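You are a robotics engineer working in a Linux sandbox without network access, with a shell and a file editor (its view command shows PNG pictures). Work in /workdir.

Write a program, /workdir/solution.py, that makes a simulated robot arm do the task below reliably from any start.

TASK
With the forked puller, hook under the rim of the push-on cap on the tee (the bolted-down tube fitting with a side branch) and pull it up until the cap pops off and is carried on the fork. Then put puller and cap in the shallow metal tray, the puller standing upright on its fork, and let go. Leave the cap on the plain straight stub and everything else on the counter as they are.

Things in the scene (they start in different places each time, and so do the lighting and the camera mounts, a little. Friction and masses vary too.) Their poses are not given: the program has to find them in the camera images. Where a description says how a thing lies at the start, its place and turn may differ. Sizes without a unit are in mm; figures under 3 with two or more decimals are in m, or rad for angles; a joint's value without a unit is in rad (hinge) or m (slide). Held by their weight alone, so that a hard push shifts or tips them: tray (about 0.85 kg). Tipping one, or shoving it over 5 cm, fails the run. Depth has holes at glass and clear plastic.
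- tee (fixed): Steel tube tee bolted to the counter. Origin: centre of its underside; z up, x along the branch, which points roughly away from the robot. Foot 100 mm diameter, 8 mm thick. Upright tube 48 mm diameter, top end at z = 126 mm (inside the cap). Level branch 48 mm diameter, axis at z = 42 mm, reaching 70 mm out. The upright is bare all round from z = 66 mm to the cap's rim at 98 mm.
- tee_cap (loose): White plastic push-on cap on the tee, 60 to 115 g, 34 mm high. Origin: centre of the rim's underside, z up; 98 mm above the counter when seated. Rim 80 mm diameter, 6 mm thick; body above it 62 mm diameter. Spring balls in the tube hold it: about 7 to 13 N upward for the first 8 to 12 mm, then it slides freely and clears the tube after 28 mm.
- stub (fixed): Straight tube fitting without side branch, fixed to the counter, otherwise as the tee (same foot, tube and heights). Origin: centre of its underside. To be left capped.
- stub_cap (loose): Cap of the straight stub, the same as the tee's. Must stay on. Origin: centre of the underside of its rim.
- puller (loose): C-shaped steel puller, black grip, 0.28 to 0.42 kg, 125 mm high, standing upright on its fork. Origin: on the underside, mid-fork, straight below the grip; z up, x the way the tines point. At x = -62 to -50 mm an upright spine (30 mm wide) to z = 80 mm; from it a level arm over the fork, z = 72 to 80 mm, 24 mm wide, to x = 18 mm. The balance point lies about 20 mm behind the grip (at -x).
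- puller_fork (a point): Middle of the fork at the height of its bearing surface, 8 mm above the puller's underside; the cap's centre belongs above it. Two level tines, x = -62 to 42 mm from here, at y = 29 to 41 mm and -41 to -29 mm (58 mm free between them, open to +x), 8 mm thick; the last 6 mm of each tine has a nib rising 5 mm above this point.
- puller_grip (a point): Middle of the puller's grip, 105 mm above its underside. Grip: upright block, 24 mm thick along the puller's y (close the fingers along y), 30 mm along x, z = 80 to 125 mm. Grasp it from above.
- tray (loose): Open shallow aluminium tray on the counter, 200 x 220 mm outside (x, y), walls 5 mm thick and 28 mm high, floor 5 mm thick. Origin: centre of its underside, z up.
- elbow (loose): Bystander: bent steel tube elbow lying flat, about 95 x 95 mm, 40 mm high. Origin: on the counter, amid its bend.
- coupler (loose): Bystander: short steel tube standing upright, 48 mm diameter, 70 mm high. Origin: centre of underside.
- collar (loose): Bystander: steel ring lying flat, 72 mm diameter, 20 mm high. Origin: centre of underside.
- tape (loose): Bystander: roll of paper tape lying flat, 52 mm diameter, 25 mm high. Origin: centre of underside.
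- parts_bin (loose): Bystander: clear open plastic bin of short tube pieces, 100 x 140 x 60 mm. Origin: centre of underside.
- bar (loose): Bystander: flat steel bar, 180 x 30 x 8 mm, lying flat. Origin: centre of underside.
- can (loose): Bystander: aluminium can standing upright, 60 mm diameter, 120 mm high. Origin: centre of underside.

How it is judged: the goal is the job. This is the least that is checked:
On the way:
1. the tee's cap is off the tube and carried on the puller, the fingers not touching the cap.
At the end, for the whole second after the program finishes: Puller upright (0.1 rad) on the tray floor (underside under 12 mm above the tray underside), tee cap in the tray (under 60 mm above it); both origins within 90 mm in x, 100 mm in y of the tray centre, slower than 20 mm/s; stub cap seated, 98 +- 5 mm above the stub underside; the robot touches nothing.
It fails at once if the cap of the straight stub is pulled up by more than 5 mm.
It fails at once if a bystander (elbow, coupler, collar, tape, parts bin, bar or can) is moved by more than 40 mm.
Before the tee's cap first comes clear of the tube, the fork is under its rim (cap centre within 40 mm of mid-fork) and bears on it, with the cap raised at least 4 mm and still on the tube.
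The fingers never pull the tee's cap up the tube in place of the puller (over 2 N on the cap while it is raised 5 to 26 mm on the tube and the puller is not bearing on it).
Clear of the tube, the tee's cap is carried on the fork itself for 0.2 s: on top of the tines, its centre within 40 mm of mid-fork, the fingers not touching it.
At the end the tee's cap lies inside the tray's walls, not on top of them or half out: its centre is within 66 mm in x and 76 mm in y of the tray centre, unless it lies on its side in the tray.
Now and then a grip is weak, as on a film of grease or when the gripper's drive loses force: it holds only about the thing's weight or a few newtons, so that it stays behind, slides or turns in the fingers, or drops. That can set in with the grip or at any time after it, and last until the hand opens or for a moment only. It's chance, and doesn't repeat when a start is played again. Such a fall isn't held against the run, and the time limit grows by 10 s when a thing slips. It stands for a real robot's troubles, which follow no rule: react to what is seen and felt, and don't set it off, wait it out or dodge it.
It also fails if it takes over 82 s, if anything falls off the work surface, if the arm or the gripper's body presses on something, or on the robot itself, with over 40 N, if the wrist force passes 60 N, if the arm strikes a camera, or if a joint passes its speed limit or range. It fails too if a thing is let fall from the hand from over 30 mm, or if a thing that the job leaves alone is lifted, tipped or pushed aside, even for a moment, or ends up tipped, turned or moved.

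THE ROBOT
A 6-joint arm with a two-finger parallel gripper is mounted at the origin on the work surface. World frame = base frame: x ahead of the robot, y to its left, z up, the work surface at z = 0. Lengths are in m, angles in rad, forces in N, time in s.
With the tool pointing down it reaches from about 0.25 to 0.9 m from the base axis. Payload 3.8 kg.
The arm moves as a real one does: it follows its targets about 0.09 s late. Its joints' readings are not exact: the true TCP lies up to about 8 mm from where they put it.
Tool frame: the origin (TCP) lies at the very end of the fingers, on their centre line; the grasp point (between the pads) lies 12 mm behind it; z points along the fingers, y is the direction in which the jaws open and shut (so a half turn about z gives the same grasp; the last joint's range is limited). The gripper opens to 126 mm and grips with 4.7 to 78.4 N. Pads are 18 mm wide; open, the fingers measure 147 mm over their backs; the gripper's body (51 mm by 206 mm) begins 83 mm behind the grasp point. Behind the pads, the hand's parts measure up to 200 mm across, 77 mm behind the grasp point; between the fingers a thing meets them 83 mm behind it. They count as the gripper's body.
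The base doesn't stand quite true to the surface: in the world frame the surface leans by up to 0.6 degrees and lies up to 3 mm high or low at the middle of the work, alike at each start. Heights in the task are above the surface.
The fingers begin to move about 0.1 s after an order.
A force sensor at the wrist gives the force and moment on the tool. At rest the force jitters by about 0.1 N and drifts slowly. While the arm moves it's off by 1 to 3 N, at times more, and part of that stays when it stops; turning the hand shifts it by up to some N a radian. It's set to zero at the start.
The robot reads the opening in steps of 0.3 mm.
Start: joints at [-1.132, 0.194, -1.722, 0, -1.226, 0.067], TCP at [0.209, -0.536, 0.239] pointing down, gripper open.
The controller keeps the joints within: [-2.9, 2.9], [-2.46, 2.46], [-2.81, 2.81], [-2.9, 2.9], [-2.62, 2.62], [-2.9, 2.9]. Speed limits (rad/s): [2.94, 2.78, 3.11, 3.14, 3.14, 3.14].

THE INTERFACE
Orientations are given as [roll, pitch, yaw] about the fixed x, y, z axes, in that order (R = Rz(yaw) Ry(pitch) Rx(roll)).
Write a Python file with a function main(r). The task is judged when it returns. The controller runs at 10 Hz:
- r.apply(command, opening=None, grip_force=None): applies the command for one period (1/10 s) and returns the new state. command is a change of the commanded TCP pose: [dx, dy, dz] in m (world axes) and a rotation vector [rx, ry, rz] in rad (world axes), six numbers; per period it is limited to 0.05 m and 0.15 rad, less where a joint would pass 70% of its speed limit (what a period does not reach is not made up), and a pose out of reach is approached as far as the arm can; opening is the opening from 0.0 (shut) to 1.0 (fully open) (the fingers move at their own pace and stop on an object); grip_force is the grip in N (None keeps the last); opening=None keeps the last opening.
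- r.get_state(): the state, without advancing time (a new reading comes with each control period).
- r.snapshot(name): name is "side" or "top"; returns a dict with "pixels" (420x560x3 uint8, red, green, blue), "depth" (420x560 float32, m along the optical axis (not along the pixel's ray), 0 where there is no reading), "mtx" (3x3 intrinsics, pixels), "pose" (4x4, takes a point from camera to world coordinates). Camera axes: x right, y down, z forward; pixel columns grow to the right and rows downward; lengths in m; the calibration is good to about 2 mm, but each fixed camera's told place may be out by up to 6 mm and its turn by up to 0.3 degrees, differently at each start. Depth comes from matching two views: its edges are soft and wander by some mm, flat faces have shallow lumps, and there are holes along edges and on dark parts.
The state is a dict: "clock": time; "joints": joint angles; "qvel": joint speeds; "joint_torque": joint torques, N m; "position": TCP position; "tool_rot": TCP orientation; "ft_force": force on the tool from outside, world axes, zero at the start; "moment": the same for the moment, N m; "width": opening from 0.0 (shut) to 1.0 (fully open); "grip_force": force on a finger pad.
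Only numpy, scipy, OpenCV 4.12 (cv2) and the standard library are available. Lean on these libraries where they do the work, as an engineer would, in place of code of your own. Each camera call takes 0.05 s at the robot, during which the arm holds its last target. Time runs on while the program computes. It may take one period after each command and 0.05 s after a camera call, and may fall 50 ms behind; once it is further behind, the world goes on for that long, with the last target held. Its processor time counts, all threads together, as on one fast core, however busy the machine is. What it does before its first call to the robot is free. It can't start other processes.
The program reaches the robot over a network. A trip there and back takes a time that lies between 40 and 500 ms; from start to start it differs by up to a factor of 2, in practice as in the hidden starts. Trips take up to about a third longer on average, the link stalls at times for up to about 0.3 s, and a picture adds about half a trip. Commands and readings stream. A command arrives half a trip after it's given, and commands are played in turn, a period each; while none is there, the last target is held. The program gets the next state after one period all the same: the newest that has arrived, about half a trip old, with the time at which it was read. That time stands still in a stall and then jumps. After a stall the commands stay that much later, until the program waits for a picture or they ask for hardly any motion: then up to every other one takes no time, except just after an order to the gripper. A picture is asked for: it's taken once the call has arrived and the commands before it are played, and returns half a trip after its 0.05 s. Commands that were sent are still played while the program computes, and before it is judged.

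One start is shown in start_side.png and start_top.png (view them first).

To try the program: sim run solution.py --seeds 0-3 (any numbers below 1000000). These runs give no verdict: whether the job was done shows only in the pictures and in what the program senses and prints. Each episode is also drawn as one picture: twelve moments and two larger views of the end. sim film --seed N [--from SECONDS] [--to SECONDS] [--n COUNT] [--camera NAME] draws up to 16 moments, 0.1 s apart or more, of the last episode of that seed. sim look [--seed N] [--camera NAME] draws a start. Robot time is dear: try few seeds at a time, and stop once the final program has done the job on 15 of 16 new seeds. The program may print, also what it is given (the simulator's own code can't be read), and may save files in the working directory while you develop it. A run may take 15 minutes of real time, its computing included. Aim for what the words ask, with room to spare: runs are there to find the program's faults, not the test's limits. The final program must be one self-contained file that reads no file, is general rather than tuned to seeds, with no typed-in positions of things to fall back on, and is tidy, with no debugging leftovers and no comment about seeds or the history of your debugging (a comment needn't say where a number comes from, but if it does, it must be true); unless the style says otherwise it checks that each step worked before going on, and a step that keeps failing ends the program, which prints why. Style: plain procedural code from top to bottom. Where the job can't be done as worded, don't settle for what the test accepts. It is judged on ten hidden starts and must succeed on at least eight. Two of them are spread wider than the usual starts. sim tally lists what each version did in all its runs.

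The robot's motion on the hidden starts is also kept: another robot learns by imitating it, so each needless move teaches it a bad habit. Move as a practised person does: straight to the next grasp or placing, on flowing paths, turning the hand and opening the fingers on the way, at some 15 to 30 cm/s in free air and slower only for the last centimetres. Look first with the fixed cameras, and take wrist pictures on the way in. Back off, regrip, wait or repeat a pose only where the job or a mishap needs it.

View /workdir/start_side.png

View /workdir/start_top.png

```bash
cd /workdir; ls -la; sim --help; sim run --help; nproc; python3 -c "import numpy,scipy,cv2;print(numpy.__version__,scipy.__version__,cv2.__version__)"; python3 -c "import matplotlib"
```

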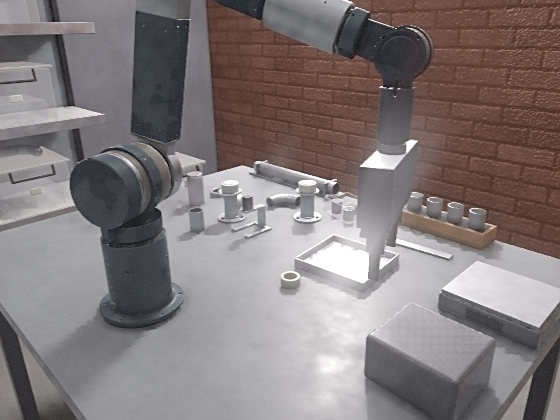

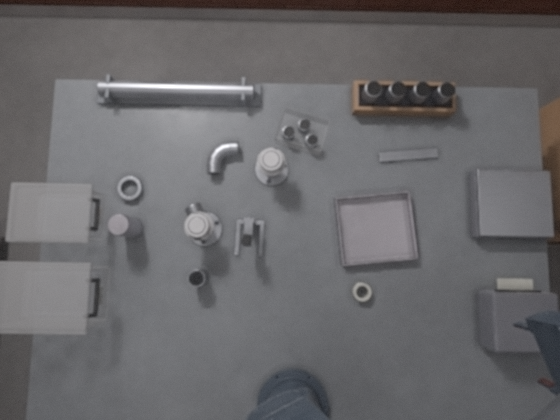

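```text
total 592
drwxr-xr-x  3 agent agent   4096 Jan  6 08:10 .
drwxr-xr-x 23 root  root    4096 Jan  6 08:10 ..
drwxr-xr-x  2 agent agent   4096 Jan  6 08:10 pics
-rw-r--r--  1 agent agent 331346 Jan  1  1970 start_side.png
-rw-r--r--  1 agent agent 261508 Jan  1  1970 start_top.png
usage: sim [-h] {run,look,film,tally} ...

positional arguments:
  {run,look,film,tally}

options:
  -h, --help            show this help message and exit
usage: sim run [-h] [--seeds SEEDS] [--film] program

positional arguments:
  program

options:
  -h, --help     show this help message and exit
  --seeds SEEDS
  --film
4
2.3.5 1.16.1 4.12.0
Traceback (most recent call last):
  File "<string>", line 1, in <module>
    import matplotlib
ModuleNotFoundError: No module named 'matplotlib'
```

```bash
cd /workdir; mkdir -p data; cat > grab.py <<'E'
import pickle,time,numpy as np,os
def main(r):
    s=r.get_state(); print(s)
    d={n:r.snapshot(n) for n in ("top","side")}
    d['top2']=r.snapshot('top'); d['side2']=r.snapshot('side')
    print(r.get_state()['clock'])
    for n in ("top","side"): print(d[n]['mtx'],d[n]['pose'], d[n].keys())
    pickle.dump(d,open('data/g%d.pkl'%time.time_ns(),'wb'))
E
sim run grab.py --seeds 0-7; ls data pics; sim look --help; sim film --help
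```

```text
seed 0: ran (1.99 s)
  peaks (forces smoothed over 0.04 s; joint_speed as a share of its limit): {'wrist_N': 0.02, 'joint_speed': 0.0}
  printed:
    {'clock': 0.0, 'joints': array([-1.13180242e+00,  1.94223901e-01, -1.72381800e+00,  7.59411726e-05,
           -1.22569422e+00,  6.71966845e-02]), 'qvel': array([ 0.00012839, -0.00015169, -0.00062415, -0.0003705 , -0.00097741,
           -0.00038392]), 'joint_torque': array([ 6.75722424e-02, -5.16297277e+01,  2.33044604e+01, -8.83652436e-01,
           -4.25390423e-02,  2.19549691e-03]), 'position': array([ 0.20856903, -0.53499315,  0.23740712]), 'tool_rot': array([ 3.14151997e+00,  2.14343074e-03, -1.19902495e+00]), 'ft_force': array([0., 0., 0.]), 'moment': array([-7.48787655e-05, -1.05356815e-03,  6.37314332e-04]), 'grip_force': 0.0, 'width': 1.0004597336715282}
    0.65
    [[419.69605584   0.         279.08930845]
     [  0.         419.69605584 207.01956813]
     [  0.           0.           1.        ]] [[ 0.01104981 -0.99397549  0.10904417  0.40698478]
     [-0.99990717 -0.01185299 -0.00672017  0.06501159]
     [ 0.00797218 -0.10895979 -0.99401419  1.23403116]
     [ 0.          0.          0.          1.        ]] dict_keys(['pixels', 'depth', 'mtx', 'pose'])
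    [[457.49645571   0.         278.07112554]
     [  0.         457.49645571 202.53336884]
     [  0.           0.           1.        ]] [[ 0.7074291  -0.27208489  0.65231425 -0.43155461]
     [-0.70677236 -0.26695998  0.65513754 -0.91532349]
     [-0.00411122 -0.92450105 -0.38115734  0.64585512]
     [ 0.          0.          0.          1.        ]] dict_keys(['pixels', 'depth', 'mtx', 'pose'])
seed 1: ran (2.23 s)
  peaks (forces smoothed over 0.04 s; joint_speed as a share of its limit): {'wrist_N': 0.02, 'joint_speed': 0.0}
  printed:
    {'clock': 0.0, 'joints': array([-1.13180100e+00,  1.94225203e-01, -1.72381998e+00,  7.45266707e-05,
           -1.22569382e+00,  6.72004432e-02]), 'qvel': array([-3.74103379e-04,  2.02537347e-04, -5.16975949e-04, -9.83191262e-05,
            4.20880375e-04,  2.50119610e-04]), 'joint_torque': array([ 6.87247006e-02, -5.16366966e+01,  2.33070907e+01, -8.82863200e-01,
           -3.66663721e-02,  5.01870417e-03]), 'position': array([ 0.20856896, -0.53499218,  0.23740548]), 'tool_rot': array([ 3.14151845e+00,  2.14621728e-03, -1.19902681e+00]), 'ft_force': array([0., 0., 0.]), 'moment': array([0.01221145, 0.0081405 , 0.00460141]), 'grip_force': 0.0, 'width': 1.0004597336715282}
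    0.8667
    [[419.69605584   0.         279.08930845]
     [  0.         419.69605584 207.01956813]
     [  0.           0.           1.        ]] [[ 0.01414937 -0.9935334   0.1126551   0.40641823]
     [-0.99932205 -0.01788092 -0.03218245  0.08553565]
     [ 0.03398872 -0.11212337 -0.99311284  1.21574447]
     [ 0.          0.          0.          1.        ]] dict_keys(['pixels', 'depth', 'mtx', 'pose'])
    [[457.49645571   0.         278.07112554]
     [  0.         457.49645571 202.53336884]
     [  0.           0.           1.        ]] [[ 0.72339151 -0.25748479  0.64062962 -0.41505964]
     [-0.69043353 -0.27313432  0.66985012 -0.91792317]
     [ 0.00250172 -0.92687606 -0.37535918  0.64176612]
     [ 0.          0.          0.          1.        ]] dict_keys(['pixels', 'depth', 'mtx', 'pose'])
seed 2: ran (2.05 s)
  peaks (forces smoothed over 0.04 s; joint_speed as a share of its limit): {'wrist_N': 0.02, 'joint_speed': 0.0}
  printed:
    {'clock': 0.0, 'joints': array([-1.13179908e+00,  1.94225252e-01, -1.72381907e+00,  7.58086556e-05,
           -1.22569537e+00,  6.72015833e-02]), 'qvel': array([-4.64719410e-04, -2.51147378e-04,  5.65627138e-04,  1.94101071e-04,
            6.87842354e-05, -9.18226686e-04]), 'joint_torque': array([ 6.75913341e-02, -5.16413812e+01,  2.33042527e+01, -8.83758382e-01,
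           -4.20568173e-02, -3.75846765e-03]), 'position': array([ 0.20857032, -0.53499152,  0.23740583]), 'tool_rot': array([ 3.14151960e+00,  2.14697739e-03, -1.19902647e+00]), 'ft_force': array([0., 0., 0.]), 'moment': array([-0.00018746,  0.00177406,  0.00133781]), 'grip_force': 0.0, 'width': 1.0004597336715282}
    0.7083
    [[419.69605584   0.         279.08930845]
     [  0.         419.69605584 207.01956813]
     [  0.           0.           1.        ]] [[ 2.46942471e-03 -9.94371455e-01  1.05921249e-01  4.04231643e-01]
     [-9.99746257e-01 -8.32990324e-05  2.25258666e-02  5.68883361e-02]
     [-2.23902556e-02 -1.05949998e-01 -9.94119346e-01  1.21722090e+00]
     [ 0.00000000e+00  0.00000000e+00  0.00000000e+00  1.00000000e+00]] dict_keys(['pixels', 'depth', 'mtx', 'pose'])
    [[457.49645571   0.         278.07112554]
     [  0.         457.49645571 202.53336884]
     [  0.           0.           1.        ]] [[ 0.7213524  -0.2310144   0.65290356 -0.43009315]
     [-0.69184544 -0.28342247  0.66409456 -0.90694595]
     [ 0.03163213 -0.93075456 -0.36427374  0.64973618]
     [ 0.          0.          0.          1.        ]] dict_keys(['pixels', 'depth', 'mtx', 'pose'])
seed 3: ran (2.07 s)
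  peaks (forces smoothed over 0.04 s; joint_speed as a share of its limit): {'wrist_N': 0.02, 'joint_speed': 0.0}
  printed:
    {'clock': 0.0, 'joints': array([-1.13180046e+00,  1.94224996e-01, -1.72382049e+00,  7.56471631e-05,
           -1.22569191e+00,  6.71996945e-02]), 'qvel': array([-0.00058439,  0.00043751,  0.00018306,  0.00033875, -0.00051507,
           -0.00074758]), 'joint_torque': array([ 6.31433147e-02, -5.16492518e+01,  2.33030555e+01, -8.77796089e-01,
           -3.95489844e-02, -6.92410599e-04]), 'position': array([ 0.20856974, -0.53499227,  0.2374053 ]), 'tool_rot': array([ 3.14151961e+00,  2.14467750e-03, -1.19902590e+00]), 'ft_force': array([0., 0., 0.]), 'moment': array([-0.0096134 ,  0.00150572,  0.00732854]), 'grip_force': 0.0, 'width': 1.0004597336715282}
    0.725
    [[419.69605584   0.         279.08930845]
     [  0.         419.69605584 207.01956813]
     [  0.           0.           1.        ]] [[ 0.01492658 -0.99753222  0.06860515  0.43300288]
     [-0.99988332 -0.01511421 -0.00221669  0.05364849]
     [ 0.00324813 -0.06856406 -0.99764143  1.25027614]
     [ 0.          0.          0.          1.        ]] dict_keys(['pixels', 'depth', 'mtx', 'pose'])
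    [[457.49645571   0.         278.07112554]
     [  0.         457.49645571 202.53336884]
     [  0.           0.           1.        ]] [[ 0.73126254 -0.24542227  0.63641418 -0.41410823]
     [-0.68167572 -0.29570302  0.66923683 -0.90487617]
     [ 0.02394397 -0.92321592 -0.38353494  0.63863457]
     [ 0.          0.          0.          1.        ]] dict_keys(['pixels', 'depth', 'mtx', 'pose'])
seed 4: ran (2.37 s)
  peaks (forces smoothed over 0.04 s; joint_speed as a share of its limit): {'wrist_N': 0.02, 'joint_speed': 0.0}
  printed:
    {'clock': 0.0, 'joints': array([-1.13180066e+00,  1.94225263e-01, -1.72381947e+00,  7.67866152e-05,
           -1.22569353e+00,  6.71995976e-02]), 'qvel': array([-0.00031439,  0.00024651, -0.00010315, -0.00039243, -0.0007069 ,
           -0.00021107]), 'joint_torque': array([ 6.66645130e-02, -5.16455046e+01,  2.33030317e+01, -8.81650872e-01,
           -4.68095985e-02, -2.83847532e-03]), 'position': array([ 0.20856995, -0.53499209,  0.23740558]), 'tool_rot': array([ 3.14152062e+00,  2.14561250e-03, -1.19902639e+00]), 'ft_force': array([0., 0., 0.]), 'moment': array([ 0.00170534, -0.00318956,  0.01492556]), 'grip_force': 0.0, 'width': 1.0004597336715282}
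    1.0
    [[419.69605584   0.         279.08930845]
     [  0.         419.69605584 207.01956813]
     [  0.           0.           1.        ]] [[-0.02724133 -0.99377514  0.1080226   0.42301064]
     [-0.99961582  0.02652892 -0.00802687  0.05656   ]
     [ 0.00511118 -0.10819976 -0.99411603  1.23983992]
     [ 0.          0.          0.          1.        ]] dict_keys(['pixels', 'depth', 'mtx', 'pose'])
    [[457.49645571   0.         278.07112554]
     [  0.         457.49645571 202.53336884]
     [  0.           0.           1.        ]] [[ 0.69685044 -0.27923862  0.66062489 -0.43851438]
     [-0.71715531 -0.25925842  0.64689514 -0.90645774]
     [-0.00936555 -0.92455982 -0.38092181  0.63968002]
     [ 0.          0.          0.          1.        ]] dict_keys(['pixels', 'depth', 'mtx', 'pose'])
seed 5: ran (2.03 s)
  peaks (forces smoothed over 0.04 s; joint_speed as a share of its limit): {'wrist_N': 0.02, 'joint_speed': 0.0}
  printed:
    {'clock': 0.0, 'joints': array([-1.13180035e+00,  1.94223756e-01, -1.72381984e+00,  7.34800839e-05,
           -1.22569326e+00,  6.71978120e-02]), 'qvel': array([-3.75222105e-05,  8.41335021e-04, -2.50724326e-04, -7.16638288e-04,
           -1.47561855e-04, -3.95341090e-04]), 'joint_torque': array([ 6.71901889e-02, -5.16552449e+01,  2.32977086e+01, -8.79201395e-01,
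           -4.82359702e-02,  2.54392107e-03]), 'position': array([ 0.20856916, -0.53499255,  0.23740643]), 'tool_rot': array([ 3.14151761e+00,  2.14399971e-03, -1.19902318e+00]), 'ft_force': array([0., 0., 0.]), 'moment': array([-0.01436423, -0.00505206, -0.00122547]), 'grip_force': 0.0, 'width': 1.0004597336715282}
    0.6917
    [[419.69605584   0.         279.08930845]
     [  0.         419.69605584 207.01956813]
     [  0.           0.           1.        ]] [[-0.00694401 -0.99503191  0.09931403  0.41012948]
     [-0.99987573  0.00550335 -0.01477269  0.06485179]
     [ 0.01415274 -0.09940427 -0.99494648  1.24740322]
     [ 0.          0.          0.          1.        ]] dict_keys(['pixels', 'depth', 'mtx', 'pose'])
    [[457.49645571   0.         278.07112554]
     [  0.         457.49645571 202.53336884]
     [  0.           0.           1.        ]] [[ 0.72442111 -0.26400058  0.63680275 -0.4251877 ]
     [-0.68932723 -0.26872908  0.67276493 -0.91821583]
     [-0.00648291 -0.9263306  -0.37665581  0.66001524]
     [ 0.          0.          0.          1.        ]] dict_keys(['pixels', 'depth', 'mtx', 'pose'])
seed 6: ran (2.08 s)
  peaks (forces smoothed over 0.04 s; joint_speed as a share of its limit): {'wrist_N': 0.02, 'joint_speed': 0.0}
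  printed:
    {'clock': 0.0, 'joints': array([-1.13180254e+00,  1.94223523e-01, -1.72381989e+00,  7.50375192e-05,
           -1.22569584e+00,  6.72013380e-02]), 'qvel': array([-0.0006278 ,  0.00070094,  0.00015707, -0.00044981, -0.00060431,
           -0.00015685]), 'joint_torque': array([ 6.50119496e-02, -5.16460656e+01,  2.33039011e+01, -8.76670561e-01,
           -3.69706907e-02,  2.44612283e-03]), 'position': array([ 0.20856805, -0.53499194,  0.23740647]), 'tool_rot': array([ 3.14151891e+00,  2.14649503e-03, -1.19902942e+00]), 'ft_force': array([0., 0., 0.]), 'moment': array([ 0.00177666, -0.00961277,  0.00662836]), 'grip_force': 0.0, 'width': 1.0004597336715282}
    0.7333
    [[419.69605584   0.         279.08930845]
     [  0.         419.69605584 207.01956813]
     [  0.           0.           1.        ]] [[ 0.01834634 -0.99172446  0.12706691  0.40207512]
     [-0.99959877 -0.02093641 -0.01907793  0.06947313]
     [ 0.02158037 -0.12666591 -0.99171066  1.21404902]
     [ 0.          0.          0.          1.        ]] dict_keys(['pixels', 'depth', 'mtx', 'pose'])
    [[457.49645571   0.         278.07112554]
     [  0.         457.49645571 202.53336884]
     [  0.           0.           1.        ]] [[ 0.71388365 -0.25430863  0.65245479 -0.42997044]
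     [-0.70018581 -0.27317785  0.65963148 -0.89171441]
     [ 0.01048622 -0.92773972 -0.37308049  0.63221678]
     [ 0.          0.          0.          1.        ]] dict_keys(['pixels', 'depth', 'mtx', 'pose'])
seed 7: ran (2.18 s)
  peaks (forces smoothed over 0.04 s; joint_speed as a share of its limit): {'wrist_N': 0.02, 'joint_speed': 0.0}
  printed:
    {'clock': 0.0, 'joints': array([-1.13180202e+00,  1.94225311e-01, -1.72382019e+00,  7.29343650e-05,
           -1.22569351e+00,  6.71982722e-02]), 'qvel': array([-5.24738508e-04,  1.01892228e-04,  1.41932122e-04, -2.63562406e-06,
            2.31016405e-04, -8.03948744e-04]), 'joint_torque': array([ 6.65265174e-02, -5.16400737e+01,  2.32995936e+01, -8.71602297e-01,
           -4.61289623e-02, -7.32103608e-03]), 'position': array([ 0.20856794, -0.53499263,  0.2374054 ]), 'tool_rot': array([ 3.14151696e+00,  2.14612818e-03, -1.19902512e+00]), 'ft_force': array([0., 0., 0.]), 'moment': array([ 0.01132792, -0.00394844, -0.01045912]), 'grip_force': 0.0, 'width': 1.0004597336715282}
    0.8167
    [[419.69605584   0.         279.08930845]
     [  0.         419.69605584 207.01956813]
     [  0.           0.           1.        ]] [[ 0.02977891 -0.99168158  0.12522325  0.39124603]
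     [-0.99954493 -0.02894105  0.00850524  0.06481098]
     [-0.00481039 -0.12541955 -0.99209213  1.22433055]
     [ 0.          0.          0.          1.        ]] dict_keys(['pixels', 'depth', 'mtx', 'pose'])
    [[457.49645571   0.         278.07112554]
     [  0.         457.49645571 202.53336884]
     [  0.           0.           1.        ]] [[ 0.7140184  -0.2779959   0.64256985 -0.43889018]
     [-0.69988203 -0.25913869  0.66559168 -0.92130169]
     [-0.01851705 -0.92496779 -0.37959413  0.63971584]
     [ 0.          0.          0.          1.        ]] dict_keys(['pixels', 'depth', 'mtx', 'pose'])
8 run
data:
g1799223048965477714.pkl
g1799223049054590307.pkl
g1799223049096114237.pkl
g1799223049098338589.pkl
g1799223055243012204.pkl
g1799223055646113852.pkl
g1799223055996680963.pkl
g1799223056074535868.pkl

pics:
usage: sim look [-h] [--seed SEED] [--camera CAMERA]

options:
  -h, --help       show this help message and exit
  --seed SEED
  --camera CAMERA
usage: sim film [-h] [--seed SEED] [--from START] [--to STOP] [--n N]
                [--camera CAMERA]

options:
  -h, --help       show this help message and exit
  --seed SEED
  --from START
  --to STOP
  --n N
  --camera CAMERA
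```

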